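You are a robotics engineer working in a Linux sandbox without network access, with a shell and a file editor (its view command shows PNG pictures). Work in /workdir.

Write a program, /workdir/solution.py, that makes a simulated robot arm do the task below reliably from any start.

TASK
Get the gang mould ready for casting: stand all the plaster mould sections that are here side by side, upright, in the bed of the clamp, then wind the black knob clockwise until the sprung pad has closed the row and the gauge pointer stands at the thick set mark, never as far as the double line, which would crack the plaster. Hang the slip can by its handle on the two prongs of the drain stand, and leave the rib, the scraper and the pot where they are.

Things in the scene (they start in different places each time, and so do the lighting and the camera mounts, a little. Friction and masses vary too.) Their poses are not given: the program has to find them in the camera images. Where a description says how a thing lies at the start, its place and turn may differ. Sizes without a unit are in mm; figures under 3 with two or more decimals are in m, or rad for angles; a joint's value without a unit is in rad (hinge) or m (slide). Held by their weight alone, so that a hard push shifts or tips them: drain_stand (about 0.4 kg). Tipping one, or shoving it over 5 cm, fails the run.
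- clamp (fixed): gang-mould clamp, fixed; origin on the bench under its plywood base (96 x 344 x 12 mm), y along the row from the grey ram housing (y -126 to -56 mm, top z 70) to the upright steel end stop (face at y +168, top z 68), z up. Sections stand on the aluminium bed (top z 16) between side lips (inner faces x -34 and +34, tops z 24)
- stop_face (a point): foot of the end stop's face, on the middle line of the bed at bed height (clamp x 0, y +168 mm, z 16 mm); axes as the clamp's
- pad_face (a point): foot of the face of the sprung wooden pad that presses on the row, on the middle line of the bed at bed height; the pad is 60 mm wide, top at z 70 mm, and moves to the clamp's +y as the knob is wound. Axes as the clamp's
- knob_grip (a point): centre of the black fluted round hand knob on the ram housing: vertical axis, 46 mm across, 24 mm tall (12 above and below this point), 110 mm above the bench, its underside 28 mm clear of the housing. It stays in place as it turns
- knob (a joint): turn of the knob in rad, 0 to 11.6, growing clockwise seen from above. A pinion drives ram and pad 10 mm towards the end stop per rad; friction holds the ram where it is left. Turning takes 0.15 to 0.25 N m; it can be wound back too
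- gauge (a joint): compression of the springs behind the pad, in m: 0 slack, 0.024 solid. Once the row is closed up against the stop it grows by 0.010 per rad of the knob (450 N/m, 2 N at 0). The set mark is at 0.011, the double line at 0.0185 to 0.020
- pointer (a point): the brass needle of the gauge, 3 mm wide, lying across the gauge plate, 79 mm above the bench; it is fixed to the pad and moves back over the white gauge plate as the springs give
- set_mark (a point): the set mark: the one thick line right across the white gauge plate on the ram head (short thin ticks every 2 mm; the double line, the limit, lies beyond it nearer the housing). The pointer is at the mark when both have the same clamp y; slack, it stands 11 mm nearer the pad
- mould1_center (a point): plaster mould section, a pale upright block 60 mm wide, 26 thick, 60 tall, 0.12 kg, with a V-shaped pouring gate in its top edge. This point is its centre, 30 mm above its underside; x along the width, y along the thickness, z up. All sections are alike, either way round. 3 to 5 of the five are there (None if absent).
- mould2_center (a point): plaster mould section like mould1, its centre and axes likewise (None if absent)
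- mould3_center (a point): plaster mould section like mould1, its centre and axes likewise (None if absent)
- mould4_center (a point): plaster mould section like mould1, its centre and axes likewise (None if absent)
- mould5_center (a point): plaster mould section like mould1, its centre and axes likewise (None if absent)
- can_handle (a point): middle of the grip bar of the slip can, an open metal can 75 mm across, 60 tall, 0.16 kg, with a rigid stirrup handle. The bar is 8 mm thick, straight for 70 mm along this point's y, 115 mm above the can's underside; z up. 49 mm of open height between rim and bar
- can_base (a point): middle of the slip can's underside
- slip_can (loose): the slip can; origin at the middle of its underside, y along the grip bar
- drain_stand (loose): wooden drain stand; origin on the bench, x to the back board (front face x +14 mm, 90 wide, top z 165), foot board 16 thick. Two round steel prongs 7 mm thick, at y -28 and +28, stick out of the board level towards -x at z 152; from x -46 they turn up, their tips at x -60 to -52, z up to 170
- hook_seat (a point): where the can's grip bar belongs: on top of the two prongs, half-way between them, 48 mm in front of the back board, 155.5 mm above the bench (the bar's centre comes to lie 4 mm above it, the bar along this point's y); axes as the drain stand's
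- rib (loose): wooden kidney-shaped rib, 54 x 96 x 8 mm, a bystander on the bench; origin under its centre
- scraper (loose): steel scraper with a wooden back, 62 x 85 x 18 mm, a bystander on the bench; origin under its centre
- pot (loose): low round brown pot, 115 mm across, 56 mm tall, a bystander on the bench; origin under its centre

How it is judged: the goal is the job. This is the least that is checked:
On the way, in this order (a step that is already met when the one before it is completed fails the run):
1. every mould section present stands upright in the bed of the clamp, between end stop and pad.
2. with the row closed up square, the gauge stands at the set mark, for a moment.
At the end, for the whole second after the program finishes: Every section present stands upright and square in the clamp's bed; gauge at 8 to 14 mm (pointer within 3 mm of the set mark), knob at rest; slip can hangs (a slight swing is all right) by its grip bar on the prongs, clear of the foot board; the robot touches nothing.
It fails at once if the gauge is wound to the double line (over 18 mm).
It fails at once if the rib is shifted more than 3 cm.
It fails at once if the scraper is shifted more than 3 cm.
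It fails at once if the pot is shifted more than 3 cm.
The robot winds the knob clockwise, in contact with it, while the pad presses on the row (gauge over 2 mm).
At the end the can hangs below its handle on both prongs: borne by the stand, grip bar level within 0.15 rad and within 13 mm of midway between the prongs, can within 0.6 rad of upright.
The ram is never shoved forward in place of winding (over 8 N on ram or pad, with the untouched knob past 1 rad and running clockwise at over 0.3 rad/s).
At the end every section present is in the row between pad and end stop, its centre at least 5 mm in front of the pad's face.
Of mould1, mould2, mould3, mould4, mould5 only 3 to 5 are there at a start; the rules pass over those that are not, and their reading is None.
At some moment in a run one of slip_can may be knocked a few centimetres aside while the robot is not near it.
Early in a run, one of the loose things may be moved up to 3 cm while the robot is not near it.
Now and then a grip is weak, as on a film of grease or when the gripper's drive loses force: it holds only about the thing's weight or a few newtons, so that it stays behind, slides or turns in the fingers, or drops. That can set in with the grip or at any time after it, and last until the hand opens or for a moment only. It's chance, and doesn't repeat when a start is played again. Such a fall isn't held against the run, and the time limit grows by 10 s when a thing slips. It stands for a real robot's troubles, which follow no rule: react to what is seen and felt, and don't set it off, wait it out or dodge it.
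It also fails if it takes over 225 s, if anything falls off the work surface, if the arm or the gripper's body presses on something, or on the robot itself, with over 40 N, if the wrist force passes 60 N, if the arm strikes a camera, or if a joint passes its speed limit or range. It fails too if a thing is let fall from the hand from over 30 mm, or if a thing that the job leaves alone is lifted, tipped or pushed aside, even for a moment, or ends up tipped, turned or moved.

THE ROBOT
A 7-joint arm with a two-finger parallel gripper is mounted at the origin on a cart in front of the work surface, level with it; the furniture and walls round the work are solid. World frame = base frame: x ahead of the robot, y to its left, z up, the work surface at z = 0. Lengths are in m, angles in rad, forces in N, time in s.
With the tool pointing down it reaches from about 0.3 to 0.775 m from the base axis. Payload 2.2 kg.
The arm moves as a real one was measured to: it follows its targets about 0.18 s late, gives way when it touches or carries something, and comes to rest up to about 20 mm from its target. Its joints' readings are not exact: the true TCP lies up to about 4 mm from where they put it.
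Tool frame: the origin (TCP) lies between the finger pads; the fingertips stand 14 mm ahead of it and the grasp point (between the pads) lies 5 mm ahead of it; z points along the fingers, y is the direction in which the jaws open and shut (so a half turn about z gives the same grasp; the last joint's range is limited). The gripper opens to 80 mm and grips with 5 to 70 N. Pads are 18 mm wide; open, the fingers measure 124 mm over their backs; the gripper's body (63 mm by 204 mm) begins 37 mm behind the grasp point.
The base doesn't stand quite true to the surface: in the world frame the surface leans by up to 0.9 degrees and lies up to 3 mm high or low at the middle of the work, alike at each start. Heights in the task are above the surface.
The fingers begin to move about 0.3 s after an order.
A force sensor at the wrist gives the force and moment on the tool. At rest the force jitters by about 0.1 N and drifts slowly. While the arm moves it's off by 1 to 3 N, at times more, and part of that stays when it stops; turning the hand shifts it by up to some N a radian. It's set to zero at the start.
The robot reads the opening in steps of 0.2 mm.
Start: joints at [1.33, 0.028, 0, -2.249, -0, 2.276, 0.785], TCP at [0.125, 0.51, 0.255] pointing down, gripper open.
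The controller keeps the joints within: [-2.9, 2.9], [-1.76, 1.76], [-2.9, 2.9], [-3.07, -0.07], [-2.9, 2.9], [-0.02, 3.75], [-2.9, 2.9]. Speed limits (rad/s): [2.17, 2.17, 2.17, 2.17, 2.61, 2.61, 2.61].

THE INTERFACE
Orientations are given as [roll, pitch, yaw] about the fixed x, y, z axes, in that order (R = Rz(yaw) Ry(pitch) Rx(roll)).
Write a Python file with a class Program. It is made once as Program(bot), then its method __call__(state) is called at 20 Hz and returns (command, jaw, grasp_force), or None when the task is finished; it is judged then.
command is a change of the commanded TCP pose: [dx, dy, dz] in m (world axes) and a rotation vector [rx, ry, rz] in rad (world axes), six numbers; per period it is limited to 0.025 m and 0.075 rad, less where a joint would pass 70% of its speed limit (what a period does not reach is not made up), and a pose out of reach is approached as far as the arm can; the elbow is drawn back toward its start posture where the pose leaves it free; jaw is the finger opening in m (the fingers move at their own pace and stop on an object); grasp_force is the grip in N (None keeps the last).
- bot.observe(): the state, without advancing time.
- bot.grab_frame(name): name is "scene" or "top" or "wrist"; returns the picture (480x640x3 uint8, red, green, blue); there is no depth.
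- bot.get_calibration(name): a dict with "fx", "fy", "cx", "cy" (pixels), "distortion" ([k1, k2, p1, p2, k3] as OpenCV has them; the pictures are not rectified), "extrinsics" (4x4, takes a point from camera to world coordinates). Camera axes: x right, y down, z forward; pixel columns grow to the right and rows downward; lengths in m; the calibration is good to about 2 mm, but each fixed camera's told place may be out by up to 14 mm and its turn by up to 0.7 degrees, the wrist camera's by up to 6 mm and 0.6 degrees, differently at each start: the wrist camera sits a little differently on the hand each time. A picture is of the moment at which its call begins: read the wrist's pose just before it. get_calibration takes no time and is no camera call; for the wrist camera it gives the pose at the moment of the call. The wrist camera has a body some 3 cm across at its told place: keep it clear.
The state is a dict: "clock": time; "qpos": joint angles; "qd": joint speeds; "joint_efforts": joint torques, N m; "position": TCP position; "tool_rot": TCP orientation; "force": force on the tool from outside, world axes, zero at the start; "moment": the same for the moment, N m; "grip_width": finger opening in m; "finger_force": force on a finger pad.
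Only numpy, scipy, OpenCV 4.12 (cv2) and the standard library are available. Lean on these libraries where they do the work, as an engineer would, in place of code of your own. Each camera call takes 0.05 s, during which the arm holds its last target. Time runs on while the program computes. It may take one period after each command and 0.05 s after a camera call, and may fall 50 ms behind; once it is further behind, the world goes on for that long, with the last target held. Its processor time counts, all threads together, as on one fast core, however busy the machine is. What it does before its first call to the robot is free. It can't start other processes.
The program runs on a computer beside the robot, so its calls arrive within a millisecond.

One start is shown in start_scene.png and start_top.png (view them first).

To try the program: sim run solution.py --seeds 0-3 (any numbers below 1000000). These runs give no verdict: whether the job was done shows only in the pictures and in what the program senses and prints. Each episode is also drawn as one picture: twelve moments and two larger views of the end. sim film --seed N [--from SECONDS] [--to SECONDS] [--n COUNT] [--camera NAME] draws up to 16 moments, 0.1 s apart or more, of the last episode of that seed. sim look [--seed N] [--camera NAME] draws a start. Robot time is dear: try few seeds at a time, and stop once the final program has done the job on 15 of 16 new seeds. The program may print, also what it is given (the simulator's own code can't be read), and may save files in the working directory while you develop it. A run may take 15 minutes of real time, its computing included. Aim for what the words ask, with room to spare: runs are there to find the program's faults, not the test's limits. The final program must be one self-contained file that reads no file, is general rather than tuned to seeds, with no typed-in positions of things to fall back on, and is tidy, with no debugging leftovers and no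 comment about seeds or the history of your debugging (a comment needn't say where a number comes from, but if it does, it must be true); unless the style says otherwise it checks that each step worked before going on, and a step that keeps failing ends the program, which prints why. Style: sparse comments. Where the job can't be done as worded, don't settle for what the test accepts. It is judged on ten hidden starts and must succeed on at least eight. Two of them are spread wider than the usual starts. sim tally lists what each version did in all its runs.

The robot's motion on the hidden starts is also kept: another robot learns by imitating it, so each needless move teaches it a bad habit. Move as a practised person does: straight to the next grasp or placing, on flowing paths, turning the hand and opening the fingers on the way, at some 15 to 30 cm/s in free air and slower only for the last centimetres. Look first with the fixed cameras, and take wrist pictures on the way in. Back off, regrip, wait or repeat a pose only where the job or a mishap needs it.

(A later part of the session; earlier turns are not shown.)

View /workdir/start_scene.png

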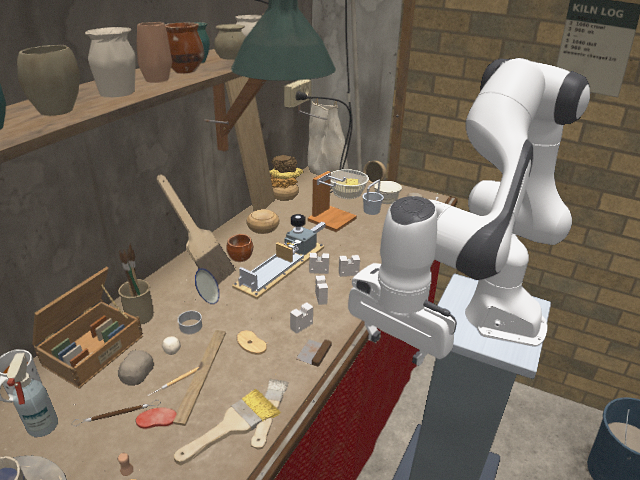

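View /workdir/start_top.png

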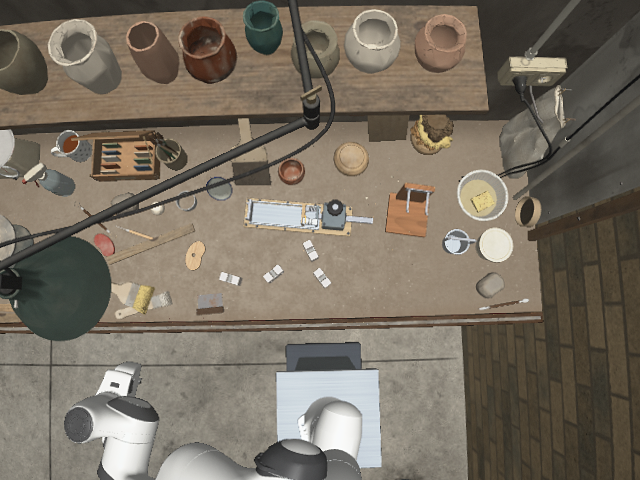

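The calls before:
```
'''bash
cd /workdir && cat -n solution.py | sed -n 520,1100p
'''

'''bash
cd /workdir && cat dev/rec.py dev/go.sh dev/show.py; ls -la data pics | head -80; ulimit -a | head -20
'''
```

```text
   520	class Arm:
   521	    """Follows the sum of the glides, making up for the joints' lag, friction and sag.
   522	
   523	    The plan's time, `now`, stands still while a picture is taken, as the arm's target does.
   524	    """
   525	
   526	    def __init__(self, state):
   527	        self.sense(state)
   528	        self.now, self.pauses = state['clock'], []
   529	        self.origin, self.glides = vector(self.pose), []
   530	        self.sent = kinematics(state['qpos'])[0]
   531	        self.trim, self.slide = -READING_ERROR, np.zeros(7)
   532	        self.error = np.zeros(6)
   533	        self.play = 0.
   534	
   535	    def sense(self, state):
   536	        self.clock, self.qd = state['clock'], state['qd']
   537	        self.pose, self.jacobian = kinematics(state['qpos'] + READING_ERROR)
   538	
   539	    def planned(self, t):
   540	        return self.origin + sum(g.at(t) for g in self.glides)
   541	
   542	    @property
   543	    def goal(self):
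   544	        return self.origin + sum(g.change for g in self.glides)
   545	
   546	    @property
   547	    def end(self):
   548	        return max([g.end for g in self.glides], default=0)
   549	
   550	    def glide(self, change, speed, delay=0., bow=0.):
   551	        self.glides.append(Glide(change, speed, self.now + delay, bow))
   552	        return self.glides[-1]
   553	
   554	    def braking(self):
   555	        """A glide that is now at the planned speed and about to slow down, and where it sets out from."""
   556	        here = self.planned(self.now)
   557	        brake = Glide((here - self.planned(self.now - .02)) / .02 * SHORTEST_RAMP, np.inf, self.now - SHORTEST_RAMP)
   558	        return brake, here - brake.at(self.now)
   559	
   560	    def halt(self):
   561	        brake, self.origin = self.braking()
   562	        self.glides = [brake]
   563	
   564	    def command(self):
   565	        t, J = self.now, self.jacobian
   566	        self.origin = self.origin + sum(g.change for g in self.glides if g.end < t - 1)
   567	        self.glides = [g for g in self.glides if g.end >= t - 1]
   568	        self.pauses = self.pauses[-10:] + [(self.clock, self.clock - t)]
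   569	        behind = np.interp(self.clock - np.linspace(.04, .29, 6), *zip(*self.pauses)).mean()
   570	        due = min(self.clock - behind - LAG, t)
   571	        to_joints = np.linalg.pinv(J)
   572	
   573	        def speed(at):
   574	            return to_joints @ twist(hand(self.planned(at - .04)), hand(self.planned(at + .04))) / .08
   575	
   576	        self.error = twist(self.pose, hand(self.planned(due)))
   577	        error = to_joints @ (self.error - np.r_[np.clip(self.error[:3], -self.play, self.play), 0, 0, 0])
   578	        coming, present = speed(t - .06), speed(due)
   579	        step = PERIOD * np.clip(error, -.012, .012)
   580	        self.trim = self.trim + 3.6 * step / (1 + (present / .55) ** 2)
   581	        self.trim = np.clip(self.trim + READING_ERROR, -.07, .07) - READING_ERROR
   582	        self.slide += (np.sign(coming) - self.slide) * np.minimum(1, abs(coming) / .06)
   583	        self.slide = np.clip(self.slide + 250 * step / (1 + (self.qd / .013) ** 2), -1, 1)
   584	        stiffness, damping = (joints + J.T @ tool @ J for joints, tool in (STIFFNESS, DAMPING))
   585	        inertia = 2.3 * J[:3].T @ J[:3]
   586	        torque = FRICTION * self.slide + damping @ coming + inertia @ (speed(t - .05) - speed(t - .15)) / .1
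   587	        extra = (self.trim + np.linalg.solve(stiffness, torque)
   588	                 + .55 * np.clip(error, -.05, .05) + .058 * (present - self.qd))
   589	        change = twist(self.sent, nudged(hand(self.planned(t - .114)), J @ extra))
   590	        change /= max(1, np.linalg.norm(change[:3]) / .0245, np.linalg.norm(change[3:]) / .074,
   591	                      abs(to_joints @ change).max() / .072)
   592	        self.sent = nudged(self.sent, change)
   593	        self.now += PERIOD
   594	        return change
   595	
   596	
   597	# ---------------------------------------------------------------- grasps
   598	
   599	class Grasp:
   600	    """A pose of the hand in a thing's own axes, and the thing's width between the pads."""
   601	
   602	    def __init__(self, point, width, yaw, pitch=0., roll=0.):
   603	        self.T = hand([*mm(*point), yaw, pitch, roll])
   604	        self.width = width * MM
   605	        self.opening = min(OPEN, self.width + 36 * MM)
   606	
   607	
   608	OPEN, FORCE = .08, 40
   609	TILT = np.pi / 4
   610	ACROSS_WIDTH = [Grasp((0, 0, 46), 60, s * QUARTER) for s in SIDES]
   611	ACROSS_THICKNESS = [Grasp((0, 0, 44), 26, yaw) for yaw in (0, np.pi)]
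   612	ACROSS_FACE = [Grasp((0, 0, 19), 60, k * QUARTER) for k in range(4)]
   613	BY_THE_BAR = [Grasp((0, 0, 116), 8, s * QUARTER, roll=roll) for roll in (0, .3, -.3, .55, -.55) for s in SIDES]
   614	
   615	# Each way to tip a fallen section a quarter turn: the grasp, and the section's new axes in its old ones.
   616	TIP_FLAT = [(Grasp((0, 15, 21), 60, -QUARTER, -TILT), pose(mm(0, -30, 13), (-QUARTER, 0, 0)))]
   617	TIP_SIDE = [(Grasp((s * 15, 0, 45), 26, (1 + s) * QUARTER, -TILT), pose(mm(-s * 30, 0, 30), (0, s * QUARTER, 0)))
   618	            for s in SIDES]
   619	
   620	
   621	# ---------------------------------------------------------------- the job
   622	
   623	TRAVEL, CLIMB = .28, .2
   624	LEVEL = np.array([1, 1, 0, 1, 1, 1])
   625	THICKNESS, GAP, STOP_Y, BED_Z, ENTRY_Z = mm(26, 3, 168, 16, 35)
   626	SLACK_MARK = -13 * MM
   627	TRIES = 5
   628	
   629	
   630	class Thing:
   631	    def __init__(self, kind, T):
   632	        self.kind, self.T = kind, T
   633	        self.from_top = T
   634	        self.seen = -np.inf
   635	        self.lost = self.unchecked = False
   636	        self.freedom = FIXED if kind is CLAMP_KIND else STANDING
   637	        self.tries = 0
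   638	
   639	    def at(self, *point):
   640	        return apply(self.T, mm(*point))
   641	
   642	    @property
   643	    def summit(self):
   644	        return apply(self.T, (0, 0, self.kind.solid[1, 2]))
   645	
   646	    def shown(self, view):
   647	        return view.sees(apply(self.T, self.kind.outline.points)).mean()
   648	
   649	
   650	class Program:
   651	    def __init__(self, bot):
   652	        self.bot = bot
   653	        self.arm = None
   654	        self.jaw = OPEN
   655	        self.load = None
   656	        self.last_picture = -np.inf
   657	        self.steps = self.job()
   658	
   659	    def __call__(self, state):
   660	        self.arm = self.arm or Arm(state)
   661	        self.sense()
   662	        try:
   663	            next(self.steps)
   664	        except StopIteration:
   665	            return None
   666	        except Failed as why:
   667	            print(f'Stopped: {why}')
   668	            return None
   669	        self.sense()
   670	        return self.arm.command(), self.jaw, FORCE
   671	
   672	    def note(self, *a):
   673	        pass
   674	
   675	    def sense(self):
   676	        self.state = self.bot.observe()
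   677	        self.arm.sense(self.state)
   678	
   679	    def job(self):
   680	        self.look_round()
   681	        yield
   682	        while len(self.row) < len(self.sections) or any(s.unchecked for s in self.row):
   683	            yield from self.attempt(self.load_section())
   684	        while not self.wound:
   685	            yield from self.attempt(self.wind())
   686	        while not self.hung:
   687	            yield from self.attempt(self.hang_can())
   688	        print(f'Done: {len(self.row)} sections clamped, gauge at {self.gauge / MM:.1f} mm, can hung')
   689	
   690	    def attempt(self, steps):
   691	        """Run a step under watch; after a mishap, leave the hand empty and at rest."""
   692	        try:
   693	            for _ in steps:
   694	                self.watch()
   695	                yield
   696	        except Mishap as what:
   697	            print(f'{self.arm.clock:.1f} s: {what}')
   698	            yield from self.let_go()
   699	
   700	    def count_try(self, thing, what):
   701	        thing.tries += 1
   702	        if thing.tries > TRIES + 2 * (thing in self.sections):
   703	            raise Failed(f'{what} keeps failing')
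   704	
   705	    def watch(self):
   706	        if np.linalg.norm(self.arm.error[:3]) > .025:
   707	            raise Mishap('the hand is held up')
   708	        if not self.load:
   709	            return
   710	        if not self.holding():
   711	            raise Mishap(f'the {self.load.kind.name} slipped out')
   712	        if self.slid or self.state['finger_force'] < FORCE / 4:
   713	            brake, origin = self.arm.braking()
   714	            if self.headroom(origin + brake.change, bare=True) is not None:
   715	                raise Mishap(f'the grip on the {self.load.kind.name} is weak')
   716	
   717	    def holding(self):
   718	        return self.state['grip_width'] > self.grasp.width - 5 * MM
   719	
   720	    def let_go(self):
   721	        arm, thing = self.arm, self.load
   722	        arm.halt()
   723	        arm.play = 4 * MM
   724	        if thing:
   725	            if self.holding():
   726	                gap = self.headroom(arm.goal, bare=False)
   727	                down = arm.glide(lift(-gap), np.clip(gap / .4, .04, CLIMB))
   728	                while arm.now < down.end + .1 and self.holding():
   729	                    yield
   730	                arm.halt()
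   731	            thing.T = arm.pose @ self.in_hand
   732	            thing.lost = True
   733	        yield from self.release(self.grasp.opening if thing else self.jaw or OPEN)
   734	        yield from self.until(arm.end)
   735	        arm.glide(np.r_[-arm.error[:3], 0, 0, 0], CLIMB)
   736	
   737	    # ------------------------------------------------------------ seeing
   738	
   739	    def look_round(self):
   740	        self.wrist, self.top = self.bot.get_calibration('wrist'), self.bot.get_calibration('top')
   741	        told = inverse(kinematics(self.state['qpos'])[0]) @ self.wrist['extrinsics']
   742	        self.mount = calibrate_mount(View(self.wrist, told).develop(self.bot.grab_frame('wrist')), told)
   743	        view = self.top_view()
   744	        clamp, stand, can, sections = survey(view)
   745	        self.clamp, self.stand, self.can = Thing(CLAMP_KIND, clamp), Thing(STAND_KIND, stand), Thing(CAN_KIND, can)
   746	        self.sections = [Thing(UPRIGHT, T) for T in sections]
   747	        self.things = [self.clamp, self.stand, self.can] + self.sections
   748	        self.clutter, self.free = map_bench(view, self.things)
   749	        self.top_error = np.eye(4)
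   750	        self.row = []
   751	        self.mark, self.gauge, self.gauge_read = SLACK_MARK, 0., -np.inf
   752	        self.at_knob = self.wound = self.hung = False
   753	
   754	    def top_view(self):
   755	        return View(self.top, self.top['extrinsics']).develop(self.bot.grab_frame('top'))
   756	
   757	    def look_from_above(self):
   758	        """Follow whatever has been moved aside since the first look."""
   759	        view = self.top_view()
   760	        for thing in self.things[1:]:
   761	            if thing.tries:
   762	                continue
   763	            outline = thing.kind.outline
   764	            least = .7 if thing in self.sections else .36
   765	            if score(view, outline, thing.from_top) < least:
   766	                _, T = sweep(view, outline, thing.from_top, .036 if thing in self.sections else .06, .3, 4 * MM)
   767	                T, _ = refine(view, outline, T, ON_BENCH, (2, 2, 1))
   768	                if score(view, outline, T) > least:
   769	                    self.note('moved', view, thing, T, 1)
   770	                    thing.from_top, thing.T, thing.seen = T, self.top_error @ T, -np.inf
   771	            yield
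   772	
   773	    def look(self, target):
   774	        """Take a wrist picture if one is due and of use; true if it fixed the target's pose."""
   775	        arm = self.arm
   776	        if arm.now < self.last_picture + .19:
   777	            return False
   778	        self.sense()
   779	        tool, view = arm.pose, View(self.wrist, arm.pose @ self.mount)
   780	        view.cover(tool, [box(-30, 16, -102, 102, -40, -32)])
   781	        past_hand = view.open.copy()
   782	        view.cover(tool, fingers(self.state['grip_width'] - 4 * MM))
   783	        if self.load in self.sections:
   784	            view.cover(tool @ self.in_hand, [self.load.kind.solid])
   785	        enough = {self.clamp: .25, self.stand: .45, self.can: .7}
   786	        shown = [t for t in self.things if t is not self.load and not t.lost and t.shown(view) > enough.get(t, .85)]
   787	        due = [t for t in shown if t is target or t.unchecked]
   788	        if not due and not self.load:
   789	            return False
   790	        self.last_picture = arm.now
   791	        view.develop(self.bot.grab_frame('wrist'))
   792	        if self.load:
   793	            self.check_load(view, past_hand)
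   794	        due += sorted((t for t in shown if t not in due and t.seen < arm.now - 3), key=lambda t: t.seen)[:1]
   795	        found = [t for t in due if self.locate(view, t)]
   796	        if self.clamp in found:
   797	            reading = read_gauge(view, self.clamp.T)
   798	            self.note('gauge', view, reading)
   799	            if reading:
   800	                (self.mark, self.gauge), self.gauge_read = reading, arm.now
   801	        for thing in due:
   802	            if thing.unchecked and arm.now > thing.released + .35:
   803	                self.check_seat(thing, thing in found)
   804	        return target in found
   805	
   806	    def locate(self, view, thing):
   807	        T, outline = thing.T, thing.kind.outline
   808	        if self.arm.now > thing.seen + 1:
   809	            settled = thing in self.row or (thing is self.clamp and thing.seen > 0)
   810	            span = .008 if settled else .06 if thing is self.can else .042
   811	            turn = .03 if thing is self.clamp else .08 if settled else .3
   812	            _, T = sweep(view, outline, T, span, turn, max(span / 14, 1.5 * MM))
   813	        T, quality = refine(view, outline, T, thing.freedom)
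   814	        self.note('locate', view, thing, T, quality)
   815	        if quality < .4:
   816	            return False
   817	        if thing is self.clamp or all(t.seen < 0 for t in self.things):
   818	            turn = heading(T) - heading(thing.from_top) if thing is self.clamp else 0
   819	            self.top_error = pose(T[:3, 3], (0, 0, turn)) @ pose(-thing.from_top[:3, 3])
   820	            for other in self.things:
   821	                if other.seen < 0:
   822	                    other.T = self.top_error @ other.from_top
   823	        thing.T, thing.seen = T, self.arm.now
   824	        return True
< truncated lines 306-313 >
...-4], (8, 4, 2))
   833	        self.note('held', own, self.load, T, quality)
   834	        moved = np.linalg.norm(apply(T, self.grasp.T[:3, 3]) - apply(self.gripped, self.grasp.T[:3, 3]))
   835	        self.slid = quality < .25 or moved > 4.5 * MM
   836	        if quality >= .25:
   837	            self.in_hand = T
   838	
   839	    def search(self, thing):
   840	        """Rise over the place where a thing was lost and find how it lies now."""
   841	        arm = self.arm
   842	        place = np.r_[thing.T[:2, 3], self.clamp.T[2, 3]]
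   843	        yaw = np.clip(arm.goal[3], *yaw_range(place))
   844	        for height in (.15, .21, .27):
   845	            height += .06 * (thing is self.can)
   846	            spot = np.r_[place + (-.03 * np.cos(yaw), -.03 * np.sin(yaw), height), yaw, 0, 0]
   847	            yield from self.fly(lambda: spot, None)
   848	            yield from self.until(arm.end + .2)
   849	            self.sense()
   850	            view = View(self.wrist, arm.pose @ self.mount)
   851	            view.cover(arm.pose, [box(-30, 16, -102, 102, -40, -32)] + fingers(self.state['grip_width'] - 4 * MM))
   852	            view.develop(self.bot.grab_frame('wrist'))
   853	            if thing is self.can:
   854	                seeds = [pose(place + (0, 0, z), (0, 0, heading(thing.T))) for z in mm(0, 16, 44)]
   855	                _, T = max((sweep(view, CAN, T, .08, 1, 5 * MM) for T in seeds), key=lambda match: match[0])
   856	                kind, (T, match) = CAN_KIND, refine(view, CAN, T, LEANING, (10, 6, 4, 2))
   857	            else:
   858	                others = [s for s in self.sections if s is not thing and s.shown(view) > .6 and self.locate(view, s)]
   859	                match, kind, T = find_section(view, place, [s.summit for s in others])
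   860	            self.note('search', view, thing, T, match, kind and kind.outline)
   861	            if match > .4:
   862	                thing.kind, thing.T, thing.seen, thing.lost = kind, T, arm.now, False
   863	                upright = T[2, 2] > np.cos(.09)
   864	                if upright:
   865	                    thing.T = refine(view, kind.outline, pose(T[:3, 3], (0, 0, heading(T))), STANDING)[0]
   866	                thing.freedom = STANDING if upright else LEANING * [1, 1, 1, .3, .3, 1]
   867	                return
   868	        raise Failed(f'the {thing.kind.name} cannot be found again')
   869	
   870	    # ------------------------------------------------------------ keeping clear
   871	
   872	    def obstacles(self, *but, clutter=True):
   873	        points = [apply(t.T, t.kind.roof) for t in self.things if t not in but]
   874	        return np.vstack(points + [apply(self.top_error, self.clutter)] * clutter)
   875	
   876	    def bodies(self, T):
   877	        """The frames and solids of the hand at T and of what it carries."""
   878	        bodies = [(T, HAND + fingers(self.grasp.width if self.load else self.jaw))]
   879	        if self.load:
   880	            bodies.append((T @ self.in_hand, [self.load.kind.solid]))
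   881	        return bodies
   882	
   883	    def clear(self, v, points, margin):
   884	        return all(shortfall(T, solids, points, margin) < -4 * MM for T, solids in self.bodies(hand(v)))
   885	
   886	    def headroom(self, v, bare):
   887	        """How far the load at v is above what is under it; if `bare`, None unless that is bare bench."""
   888	        T, solids = self.bodies(hand(v))[1]
   889	        to_bench = lowest(T, solids) - self.clamp.T[2, 3]
   890	        to_things = -shortfall(T, solids, self.obstacles(self.load, clutter=bare), 5 * MM * bare)
   891	        return None if bare and to_things < to_bench else min(to_bench, to_things)
   892	
   893	    def room(self, T, grasp, points):
   894	        """Sideways clearance of the open hand at T, up to 12 mm; negative if it cannot get there."""
   895	        solids = HAND + fingers(grasp.opening)
   896	        room = next((m for m in mm(12, 8, 4, 1) if shortfall(T, solids, points, m) < -4 * MM), -1)
   897	        return room if room > 0 and reachable(T) else -1
   898	
   899	    def best_grasp(self, T, grasps, points, yaw):
   900	        """The roomiest of the grasps on a thing at T, then the one nearest the yaw, as (room, grasp)."""
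   901	        def merit(option):
   902	            v = vector(T @ option[1].T)
   903	            return min(option[0], 8 * MM), -abs(v[3] - yaw) - 9 * abs(v[5])
   904	
   905	        return max(((self.room(T @ g.T, g, points), g) for g in grasps), key=merit)
   906	
   907	    def heights(self, start, across, points):
   908	        """Shares of the way along a level glide, and the least height of the hand at each."""
   909	        length = np.linalg.norm(across.change[:2]) + .04 * np.linalg.norm(across.change[3:])
   910	        shares = (1 - np.cos(np.linspace(.1, np.pi - .1, 22))) / 2
   911	        heights = np.full(len(shares), -1.)
   912	        for i, share in enumerate(shares):
   913	            way = length * min(share, 1 - share)
   914	            for T, solids in self.bodies(hand(start + across.offset(share))) * int(way > 2 * MM):
   915	                bench = self.clamp.T[2, 3] + min(.02, way) - lowest(T, solids)
   916	                needed = max(bench, shortfall(T, solids, points, min(.014, .25 * way)))
   917	                heights[i] = max(heights[i], start[2] + needed + min(.01, way))
   918	        return shares, heights
   919	
   920	    # ------------------------------------------------------------ moving
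   921	
   922	    def until(self, time, thing=None, target=None):
   923	        while self.arm.now < time - 1e-6:
   924	            if thing and self.look(thing) and target:
   925	                self.steer(target)
   926	            yield
   927	
   928	    def steer(self, target):
   929	        """Bend the path to a new sighting; returns when the hand will have made up the bulk of it."""
   930	        change = (target() - self.arm.goal) * LEVEL
   931	        change[3] = wrap(change[3])
   932	        size = np.linalg.norm(change[:2]) + .03 * np.linalg.norm(change[3:])
   933	        if size < .4 * MM:
   934	            return 0
   935	        end = self.arm.glide(change, .12).end
   936	        return end - .2 if size > 4 * MM else 0
   937	
   938	    def fly(self, target, thing, ceiling=0., overlap=lambda: 0):
   939	        """Arc over or round what is in the way to target(), which follows the sightings of the thing."""
   940	        arm = self.arm
   941	        start, aim, points = arm.goal, target(), self.obstacles(self.load)
   942	        change = (aim - start) * LEVEL
   943	        aside = np.r_[change[1], -change[0], 0, 0, 0, 0] / max(np.linalg.norm(change[:2]), .05)
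   944	        floor, routes = max(aim[2], ceiling), []
   945	        for bow in (0, .035, -.035, .08, -.08):
   946	            across = Glide(change, TRAVEL, 0, bow * aside)
   947	            shares, heights = self.heights(start, across, points)
   948	            top = max(heights.max(), floor)
   949	            routes.append((top + .4 * abs(bow), top, across, heights))
   950	            if top < floor + .012 or not self.load:
   951	                break
   952	        _, top, across, heights = min(routes, key=lambda route: route[0])
   953	
   954	        def descent(depth):
   955	            return Glide(lift(depth), np.clip(abs(depth) / .6, .035, CLIMB))
   956	
   957	        up, down = Glide(lift(top - start[2]), CLIMB), descent(aim[2] - top)
   958	        t = np.linspace(0, across.time, 60)
   959	        passing, delays = np.interp(shares, across.share(t), t), np.arange(0, 3, PERIOD)
   960	        heights = heights - 1e-4
   961	        delay = next(d for d in delays if (start[2] + up.change[2] * up.share(passing + d) > heights).all())
   962	        lead = max([d for d in delays if d < min(.5, across.time) and
   963	                    (top + down.change[2] * down.share(passing - across.time + d) > heights).all()], default=0)
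   964	        if top < start[2]:
   965	            arrival = arm.glide(change + up.change, TRAVEL, 0, across.bow).end
   966	        else:
   967	            arrival = max(arm.glide(up.change, CLIMB).end - .2, arm.glide(change, TRAVEL, delay, across.bow).end)
   968	        early, seen, landing = overlap(), thing is None, None
   969	        while landing is None or arm.now < max(landing, arrival - early):
   970	            if self.look(thing):
   971	                seen = True
   972	                arrival = max(arrival, self.steer(target))
   973	            if landing is None and seen and arm.now >= arrival - lead:
   974	                down = descent(target()[2] - arm.goal[2])
   975	                down.start = arm.now
   976	                arm.glides.append(down)
   977	                landing = down.end - early if abs(down.change[2]) > 8 * MM else arm.now
   978	            if not seen and arm.now > arrival + .8:
   979	                thing.lost = thing.kind not in (CLAMP_KIND, STAND_KIND)
   980	                raise Mishap(f'the {thing.kind.name} is not where it was')
   981	            yield
   982	
   983	    def grip(self, width):
   984	        self.jaw = 0.
   985	        yield from self.until(self.arm.now + .35)
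   986	        deadline, last = self.arm.now + 1.2, np.inf
   987	        while self.arm.now < deadline and abs(last - self.state['grip_width']) > .5 * MM:
   988	            last = self.state['grip_width']
   989	            yield
   990	        if abs(last - width) > 4 * MM:
   991	            raise Mishap(f'the fingers closed to {last / MM:.0f} mm instead of {width / MM:.0f}')
   992	
   993	    def release(self, opening):
   994	        width, self.jaw, self.load = self.state['grip_width'], opening, None
   995	        deadline = self.arm.now + .6
   996	        while self.arm.now < deadline and self.state['grip_width'] < width + MM:
   997	            yield
   998	        self.arm.play = 0.
   999	
  1000	    def pick(self, thing, grasp):
  1001	        self.grasp, self.jaw = grasp, grasp.opening
  1002	
  1003	        def target():
  1004	            return vector(thing.T @ grasp.T)
  1005	
  1006	        yield from self.fly(target, thing, thing.summit[2] + .055, lambda: .1)
  1007	        yield from self.grip(grasp.width)
  1008	        offset = (inverse(self.arm.pose) @ thing.T @ grasp.T)[:3, 3]
  1009	        self.in_hand = self.gripped = pose(offset * [1, 0, 1]) @ inverse(grasp.T)
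  1010	        self.load, self.slid = thing, False
  1011	
  1012	    def carrying(self, T):
  1013	        """Where the hand must be for its load to be at T."""
  1014	        return vector(T @ inverse(self.in_hand))
  1015	
  1016	    def set_down(self, target, thing):
  1017	        arm = self.arm
  1018	        change = target() - arm.goal - lift(1.5 * MM)
  1019	        down = arm.glide(change, .04)
  1020	        while arm.pose[2, 3] > target()[2] + 2 * MM:
  1021	            if arm.now > down.end + .6:
  1022	                if arm.pose[2, 3] < target()[2] + 5 * MM:
  1023	                    break
  1024	                return False
  1025	            if arm.now < down.end - .3 and self.look(thing):
  1026	                self.steer(target)
  1027	            yield
  1028	        arm.play = 4 * MM
  1029	        return True
  1030	
  1031	    # ------------------------------------------------------------ the sections
  1032	
  1033	    def in_clamp(self, section):
  1034	        return inverse(self.clamp.T) @ section.T
  1035	
  1036	    def row_end(self, count):
  1037	        return self.in_clamp(self.row[count - 1])[1, 3] - THICKNESS / 2 if count else STOP_Y
  1038	
  1039	    def pad_y(self):
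  1040	        return self.mark + SET + NEEDLE_TO_PAD
  1041	
  1042	    def seated(self, section, place):
  1043	        """Upright between the lips, near enough the row to leave room for the rest."""
  1044	        T = self.in_clamp(section)
  1045	        rest = (len(self.sections) - place - 1) * (THICKNESS + GAP) + 4 * MM * (place + 1 < len(self.sections))
  1046	        return (section.kind is UPRIGHT and T[2, 2] > .995 and abs(wrap(heading(T), np.pi)) < .12
  1047	                and abs(T[0, 3]) < 6 * MM and abs(T[2, 3] - BED_Z) < 6 * MM
  1048	                and self.pad_y() + rest < T[1, 3] - THICKNESS / 2 < self.row_end(place) - THICKNESS + 4 * MM)
  1049	
  1050	    def check_seat(self, section, found):
  1051	        section.misses += not found
  1052	        if found and self.seated(section, self.row.index(section)):
  1053	            section.unchecked = False
  1054	        elif found or section.misses > 2:
  1055	            self.row.remove(section)
  1056	            section.unchecked, section.lost = False, True
  1057	            raise Mishap('a section does not stand right in the bed')
  1058	
  1059	    def load_section(self):
  1060	        waiting = [s for s in self.sections if s not in self.row]
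  1061	        for section in waiting:
  1062	            if section.lost:
  1063	                yield from self.search(section)
  1064	                if self.seated(section, len(self.row)):
  1065	                    self.row.append(section)
  1066	                    return
  1067	        if not waiting:
  1068	            yield from self.go_to_knob()
  1069	            return
  1070	        yaw = heading(self.clamp.T) + QUARTER
  1071	        gate = self.clamp.at(-80, self.row_end(len(self.row)) / MM, 0)
  1072	        grasps = {s: self.best_grasp(s.T, ACROSS_WIDTH, self.obstacles(s, clutter=False), yaw)
  1073	                  if s.kind is UPRIGHT else (-1, None) for s in waiting}
  1074	
  1075	        def urgency(s):
  1076	            in_the_way = s.tries > 0 and abs(self.in_clamp(s)[0, 3]) < .07
  1077	            return in_the_way, min(grasps[s][0], 8 * MM), -np.linalg.norm(s.T[:3, 3] - gate)
  1078	
  1079	        section = max(waiting, key=urgency)
  1080	        self.count_try(section, 'loading a section')
  1081	        room, grasp = grasps[section]
  1082	        if room < 0:
  1083	            yield from self.rearrange(section)
  1084	        else:
  1085	            yield from self.pick(section, grasp)
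  1086	            yield from self.place(section)
  1087	
  1088	    def place(self, section):
  1089	        """Carry the section in low over the side lip, or from above if that way is blocked."""
  1090	        arm, clamp = self.arm, self.clamp
  1091	        turn = 0 if self.grasp is ACROSS_WIDTH[1] else np.pi
  1092	
  1093	        def slot(x, z, wide):
  1094	            y = self.row_end(len(self.row)) - GAP - THICKNESS / 2
  1095	            spare = y - THICKNESS / 2 - self.pad_y()
  1096	            y -= wide * np.clip((spare - GAP) / 2, 0, .01) + min(spare - GAP, 0) / 2
  1097	            return self.carrying(clamp.T @ pose((x, y, z), (0, 0, turn)))
  1098	
  1099	        points = self.obstacles(section)
  1100	        side = np.sign(self.in_clamp(section)[0, 3])
```

```text
import sys,os,pickle,time,traceback;sys.path.insert(0,'/workdir')
import numpy as np
import solution as S
class Bot:
    def __init__(s,b): s.b=b;s.last=None
    def observe(s): return s.b.observe()
    def get_calibration(s,n): return s.b.get_calibration(n)
    def grab_frame(s,n): s.last=s.b.grab_frame(n);return s.last
class Program(S.Program):
    def __init__(s,bot):
        super().__init__(Bot(bot));s.log=[];s.notes=[]
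    def name(s,t):
        for n in ('clamp','stand','can'):
            if t is getattr(s,n): return n
        return f's{s.sections.index(t)}'
    def note(s,tag,view,*a):
        if view is None: return
        ol=a[3] if len(a)>3 else a[0].kind.outline if isinstance(a[0],S.Thing) else None;a=[(s.name(x) if isinstance(x,S.Thing) else x) for x in a][:3]
        s.notes.append(dict(t=s.arm.clock,ol=ol,tag=tag,im=s.bot.last,K=view.K,P=view.P,eye=view.eye,dist=view.distortion,open=np.packbits(view.open),a=a,pose=s.arm.pose,mount=s.mount,q=s.state['qpos'],clamp=s.clamp.T))
    def __call__(s,st):
        t=time.process_time()
        try: r=super().__call__(st)
        except Exception: traceback.print_exc(file=sys.stdout);r=None
        g=s.steps;stack=[]
        while g is not None and getattr(g,'gi_frame',None): stack.append(g.gi_frame.f_code.co_name);g=g.gi_yieldfrom or g.gi_frame.f_locals.get('steps')
        s.log.append(dict(st=s.state,pose=s.arm.pose,err=getattr(s.arm,'error',np.zeros(6)),plan=s.arm.planned(s.arm.now),jaw=s.jaw,stack='/'.join(stack[2:]),cpu=time.process_time()-t,cmd=r and r[0]))
        if r is None:
            pickle.dump((s.log,s.notes),open('/workdir/data/last.pkl','wb'))
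        return r
#!/bin/bash
cd /workdir
for s in "$@"; do rm -f data/last.pkl; sim run ${PROG:-dev/rec.py} --seeds $s | grep -v "^1 run"; mv data/last.pkl data/run$s.pkl; done
import sys,pickle;sys.path.insert(0,'.');sys.path.insert(0,'dev')
from top import *
import solution as S
def mkview(n):
    v=View.__new__(View);v.K,v.P,v.eye,v.distortion=n['K'],n['P'],n['eye'],n['dist'];v.open=np.unpackbits(n['open']).reshape(480,640);return v.develop(n['im'])
def outl(name): return {'clamp':CLAMP,'stand':STAND,'can':CAN}.get(name,SECTION)
def rv(T): return Rotation.from_matrix(T[:3,:3]).as_euler('xyz')
if __name__=='__main__':
    log,notes=pickle.load(open(f'data/run{sys.argv[1]}.pkl','rb'));mode=sys.argv[2]
    a,b=(float(sys.argv[3]),float(sys.argv[4])) if len(sys.argv)>4 else (0,999)
    if mode=='log':
        k=int(sys.argv[5]) if len(sys.argv)>5 else 1;prev=None
        for l in log[::k]:
            st=l['st']
            if a<=st['clock']<=b:
                v=np.linalg.norm(kinematics(st['qpos'])[1][:3]@st['qd'])
                print(f"{st['clock']:.2f}",l['pose'][:3,3]*1000,f"{heading(l['pose']):.2f} v{v*100:.0f}",l['err'][:3]*1000,'F',st['force'],f"Mz{st['moment'][2]:.2f} w{st['grip_width']*1000:.1f} f{st['finger_force']:.0f} cpu{l['cpu']*1000:.0f}",l['stack'])
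    if mode=='phases':
        prev=None
        for l in log:
            if l['stack']!=prev: print(f"{l['st']['clock']:.2f}",l['stack'],l['err'][:3]*1000);prev=l['stack']
    if mode in('notes','pics'):
        ns=[n for n in notes if a<=n['t']<=b and (len(sys.argv)<6 or n['tag'] in sys.argv[5].split(','))]
        if mode=='notes':
          for n in ns:
            x=n['a']
            if len(x)==3: print(f"{n['t']:.2f}",n['tag'],x[0],x[1][:3,3]*1000,rv(x[1])*1000,round(float(x[2]),2),'tcp',n['pose'][:3,3]*1000,(inverse(n['clamp'])@x[1])[:3,3]*1000 if n['tag']=='placed' else '')
            else: print(f"{n['t']:.2f}",n['tag'],x[0] and np.array(x[0])*1000 if n['tag']=='gauge' else x)
        else:
            ims=[]
            for n in [ns[i] for i in sorted(set(np.linspace(0,len(ns)-1,12).astype(int)))]:
                x=n['a'];v=mkview(n);im=draw(v,[(n['ol'],x[1])] if len(x)==3 and x[1] is not None else [],1);im[v.open==0]=im[v.open==0]*.8+[40,0,0]
                cv2.putText(im,f"{n['t']:.2f} {n['tag']}",(5,20),0,.6,(0,255,255),2);ims.append(im)
            while len(ims)%3:ims.append(ims[0]*0)
            cv2.imwrite('dev/m.png',np.vstack([np.hstack(ims[i:i+3]) for i in range(0,len(ims),3)]))
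data:
total 170780
drwxr-xr-x 2 agent agent     4096 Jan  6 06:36 .
drwxr-xr-x 5 agent agent     4096 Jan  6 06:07 ..
-rw-r--r-- 1 agent agent     1402 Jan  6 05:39 Fs.pkl
-rw-r--r-- 1 agent agent      296 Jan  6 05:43 P.npy
-rw-r--r-- 1 agent agent      448 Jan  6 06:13 P2.npy
-rw-r--r-- 1 agent agent     4297 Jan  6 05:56 clampfits.pkl
-rw-r--r-- 1 agent agent     3892 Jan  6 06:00 clampfits2.pkl
-rw-r--r-- 1 agent agent      216 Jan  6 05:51 ctl.npy
-rw-r--r-- 1 agent agent      264 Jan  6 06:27 ctl2.npy
-rw-r--r-- 1 agent agent     1385 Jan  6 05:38 fing.pkl
-rw-r--r-- 1 agent agent  9549026 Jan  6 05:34 p1.pkl
-rw-r--r-- 1 agent agent 13469146 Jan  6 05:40 p2_0.pkl
-rw-r--r-- 1 agent agent 13469146 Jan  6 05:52 p2_1.pkl
-rw-r--r-- 1 agent agent  4772174 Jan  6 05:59 p2_2.pkl
-rw-r--r-- 1 agent agent 67108864 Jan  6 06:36 run4.pkl
-rw-r--r-- 1 agent agent  2766626 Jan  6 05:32 start0.pkl
-rw-r--r-- 1 agent agent  2766626 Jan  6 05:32 start1.pkl
-rw-r--r-- 1 agent agent  2766626 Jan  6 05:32 start10.pkl
-rw-r--r-- 1 agent agent  2766626 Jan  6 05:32 start11.pkl
-rw-r--r-- 1 agent agent  2766626 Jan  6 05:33 start12.pkl
-rw-r--r-- 1 agent agent  2766626 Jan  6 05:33 start13.pkl
-rw-r--r-- 1 agent agent  2766626 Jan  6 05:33 start14.pkl
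-rw-r--r-- 1 agent agent  2766626 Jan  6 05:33 start15.pkl
-rw-r--r-- 1 agent agent  2766626 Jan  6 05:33 start16.pkl
-rw-r--r-- 1 agent agent  2766626 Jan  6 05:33 start17.pkl
-rw-r--r-- 1 agent agent  2766626 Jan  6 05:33 start18.pkl
-rw-r--r-- 1 agent agent  2766626 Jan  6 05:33 start19.pkl
-rw-r--r-- 1 agent agent  2766626 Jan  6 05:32 start2.pkl
-rw-r--r-- 1 agent agent  2766626 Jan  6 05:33 start20.pkl
-rw-r--r-- 1 agent agent  2766626 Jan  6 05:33 start21.pkl
-rw-r--r-- 1 agent agent  2766626 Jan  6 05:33 start22.pkl
-rw-r--r-- 1 agent agent  2766626 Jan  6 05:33 start23.pkl
-rw-r--r-- 1 agent agent  2766626 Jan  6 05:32 start3.pkl
-rw-r--r-- 1 agent agent  2766626 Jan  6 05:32 start4.pkl
-rw-r--r-- 1 agent agent  2766626 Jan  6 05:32 start5.pkl
-rw-r--r-- 1 agent agent  2766626 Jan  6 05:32 start6.pkl
-rw-r--r-- 1 agent agent  2766626 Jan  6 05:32 start7.pkl
-rw-r--r-- 1 agent agent  2766626 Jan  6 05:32 start8.pkl
-rw-r--r-- 1 agent agent  2766626 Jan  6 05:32 start9.pkl

pics:
total 8808
drwxr-xr-x 2 agent agent   4096 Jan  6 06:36 .
drwxr-xr-x 5 agent agent   4096 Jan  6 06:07 ..
-rw-r--r-- 1 agent agent 994238 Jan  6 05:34 film_25_0.png
-rw-r--r-- 1 agent agent 980092 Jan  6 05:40 film_26_0.png
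-rw-r--r-- 1 agent agent 982645 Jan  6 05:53 film_27_4.png
-rw-r--r-- 1 agent agent 935606 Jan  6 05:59 film_28_4.png
-rw-r--r-- 1 agent agent 925434 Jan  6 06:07 film_29_4.png
-rw-r--r-- 1 agent agent 991698 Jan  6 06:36 film_30_4.png
-rw-r--r-- 1 agent agent 456653 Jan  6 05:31 look_1.png
-rw-r--r-- 1 agent agent 457776 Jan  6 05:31 look_2.png
-rw-r--r-- 1 agent agent 470748 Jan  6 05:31 look_3.png
-rw-r--r-- 1 agent agent 457998 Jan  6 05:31 look_4.png
-rw-r--r-- 1 agent agent 458438 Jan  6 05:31 look_5.png
-rw-r--r-- 1 agent agent 461464 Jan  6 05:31 look_6.png
-rw-r--r-- 1 agent agent 421544 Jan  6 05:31 look_7.png
real-time non-blocking time  (microseconds, -R) unlimited
core file size              (blocks, -c) 0
data seg size               (kbytes, -d) unlimited
scheduling priority                 (-e) 0
file size                   (blocks, -f) unlimited
pending signals                     (-i) 31947
max locked memory           (kbytes, -l) 8192
max memory size             (kbytes, -m) unlimited
open files                          (-n) 20000
pipe size                (512 bytes, -p) 8
POSIX message queues         (bytes, -q) 819200
real-time priority                  (-r) 0
stack size                  (kbytes, -s) 8192
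cpu time                   (seconds, -t) unlimited
max user processes                  (-u) 31947
virtual memory              (kbytes, -v) unlimited
file locks                          (-x) unlimited
```

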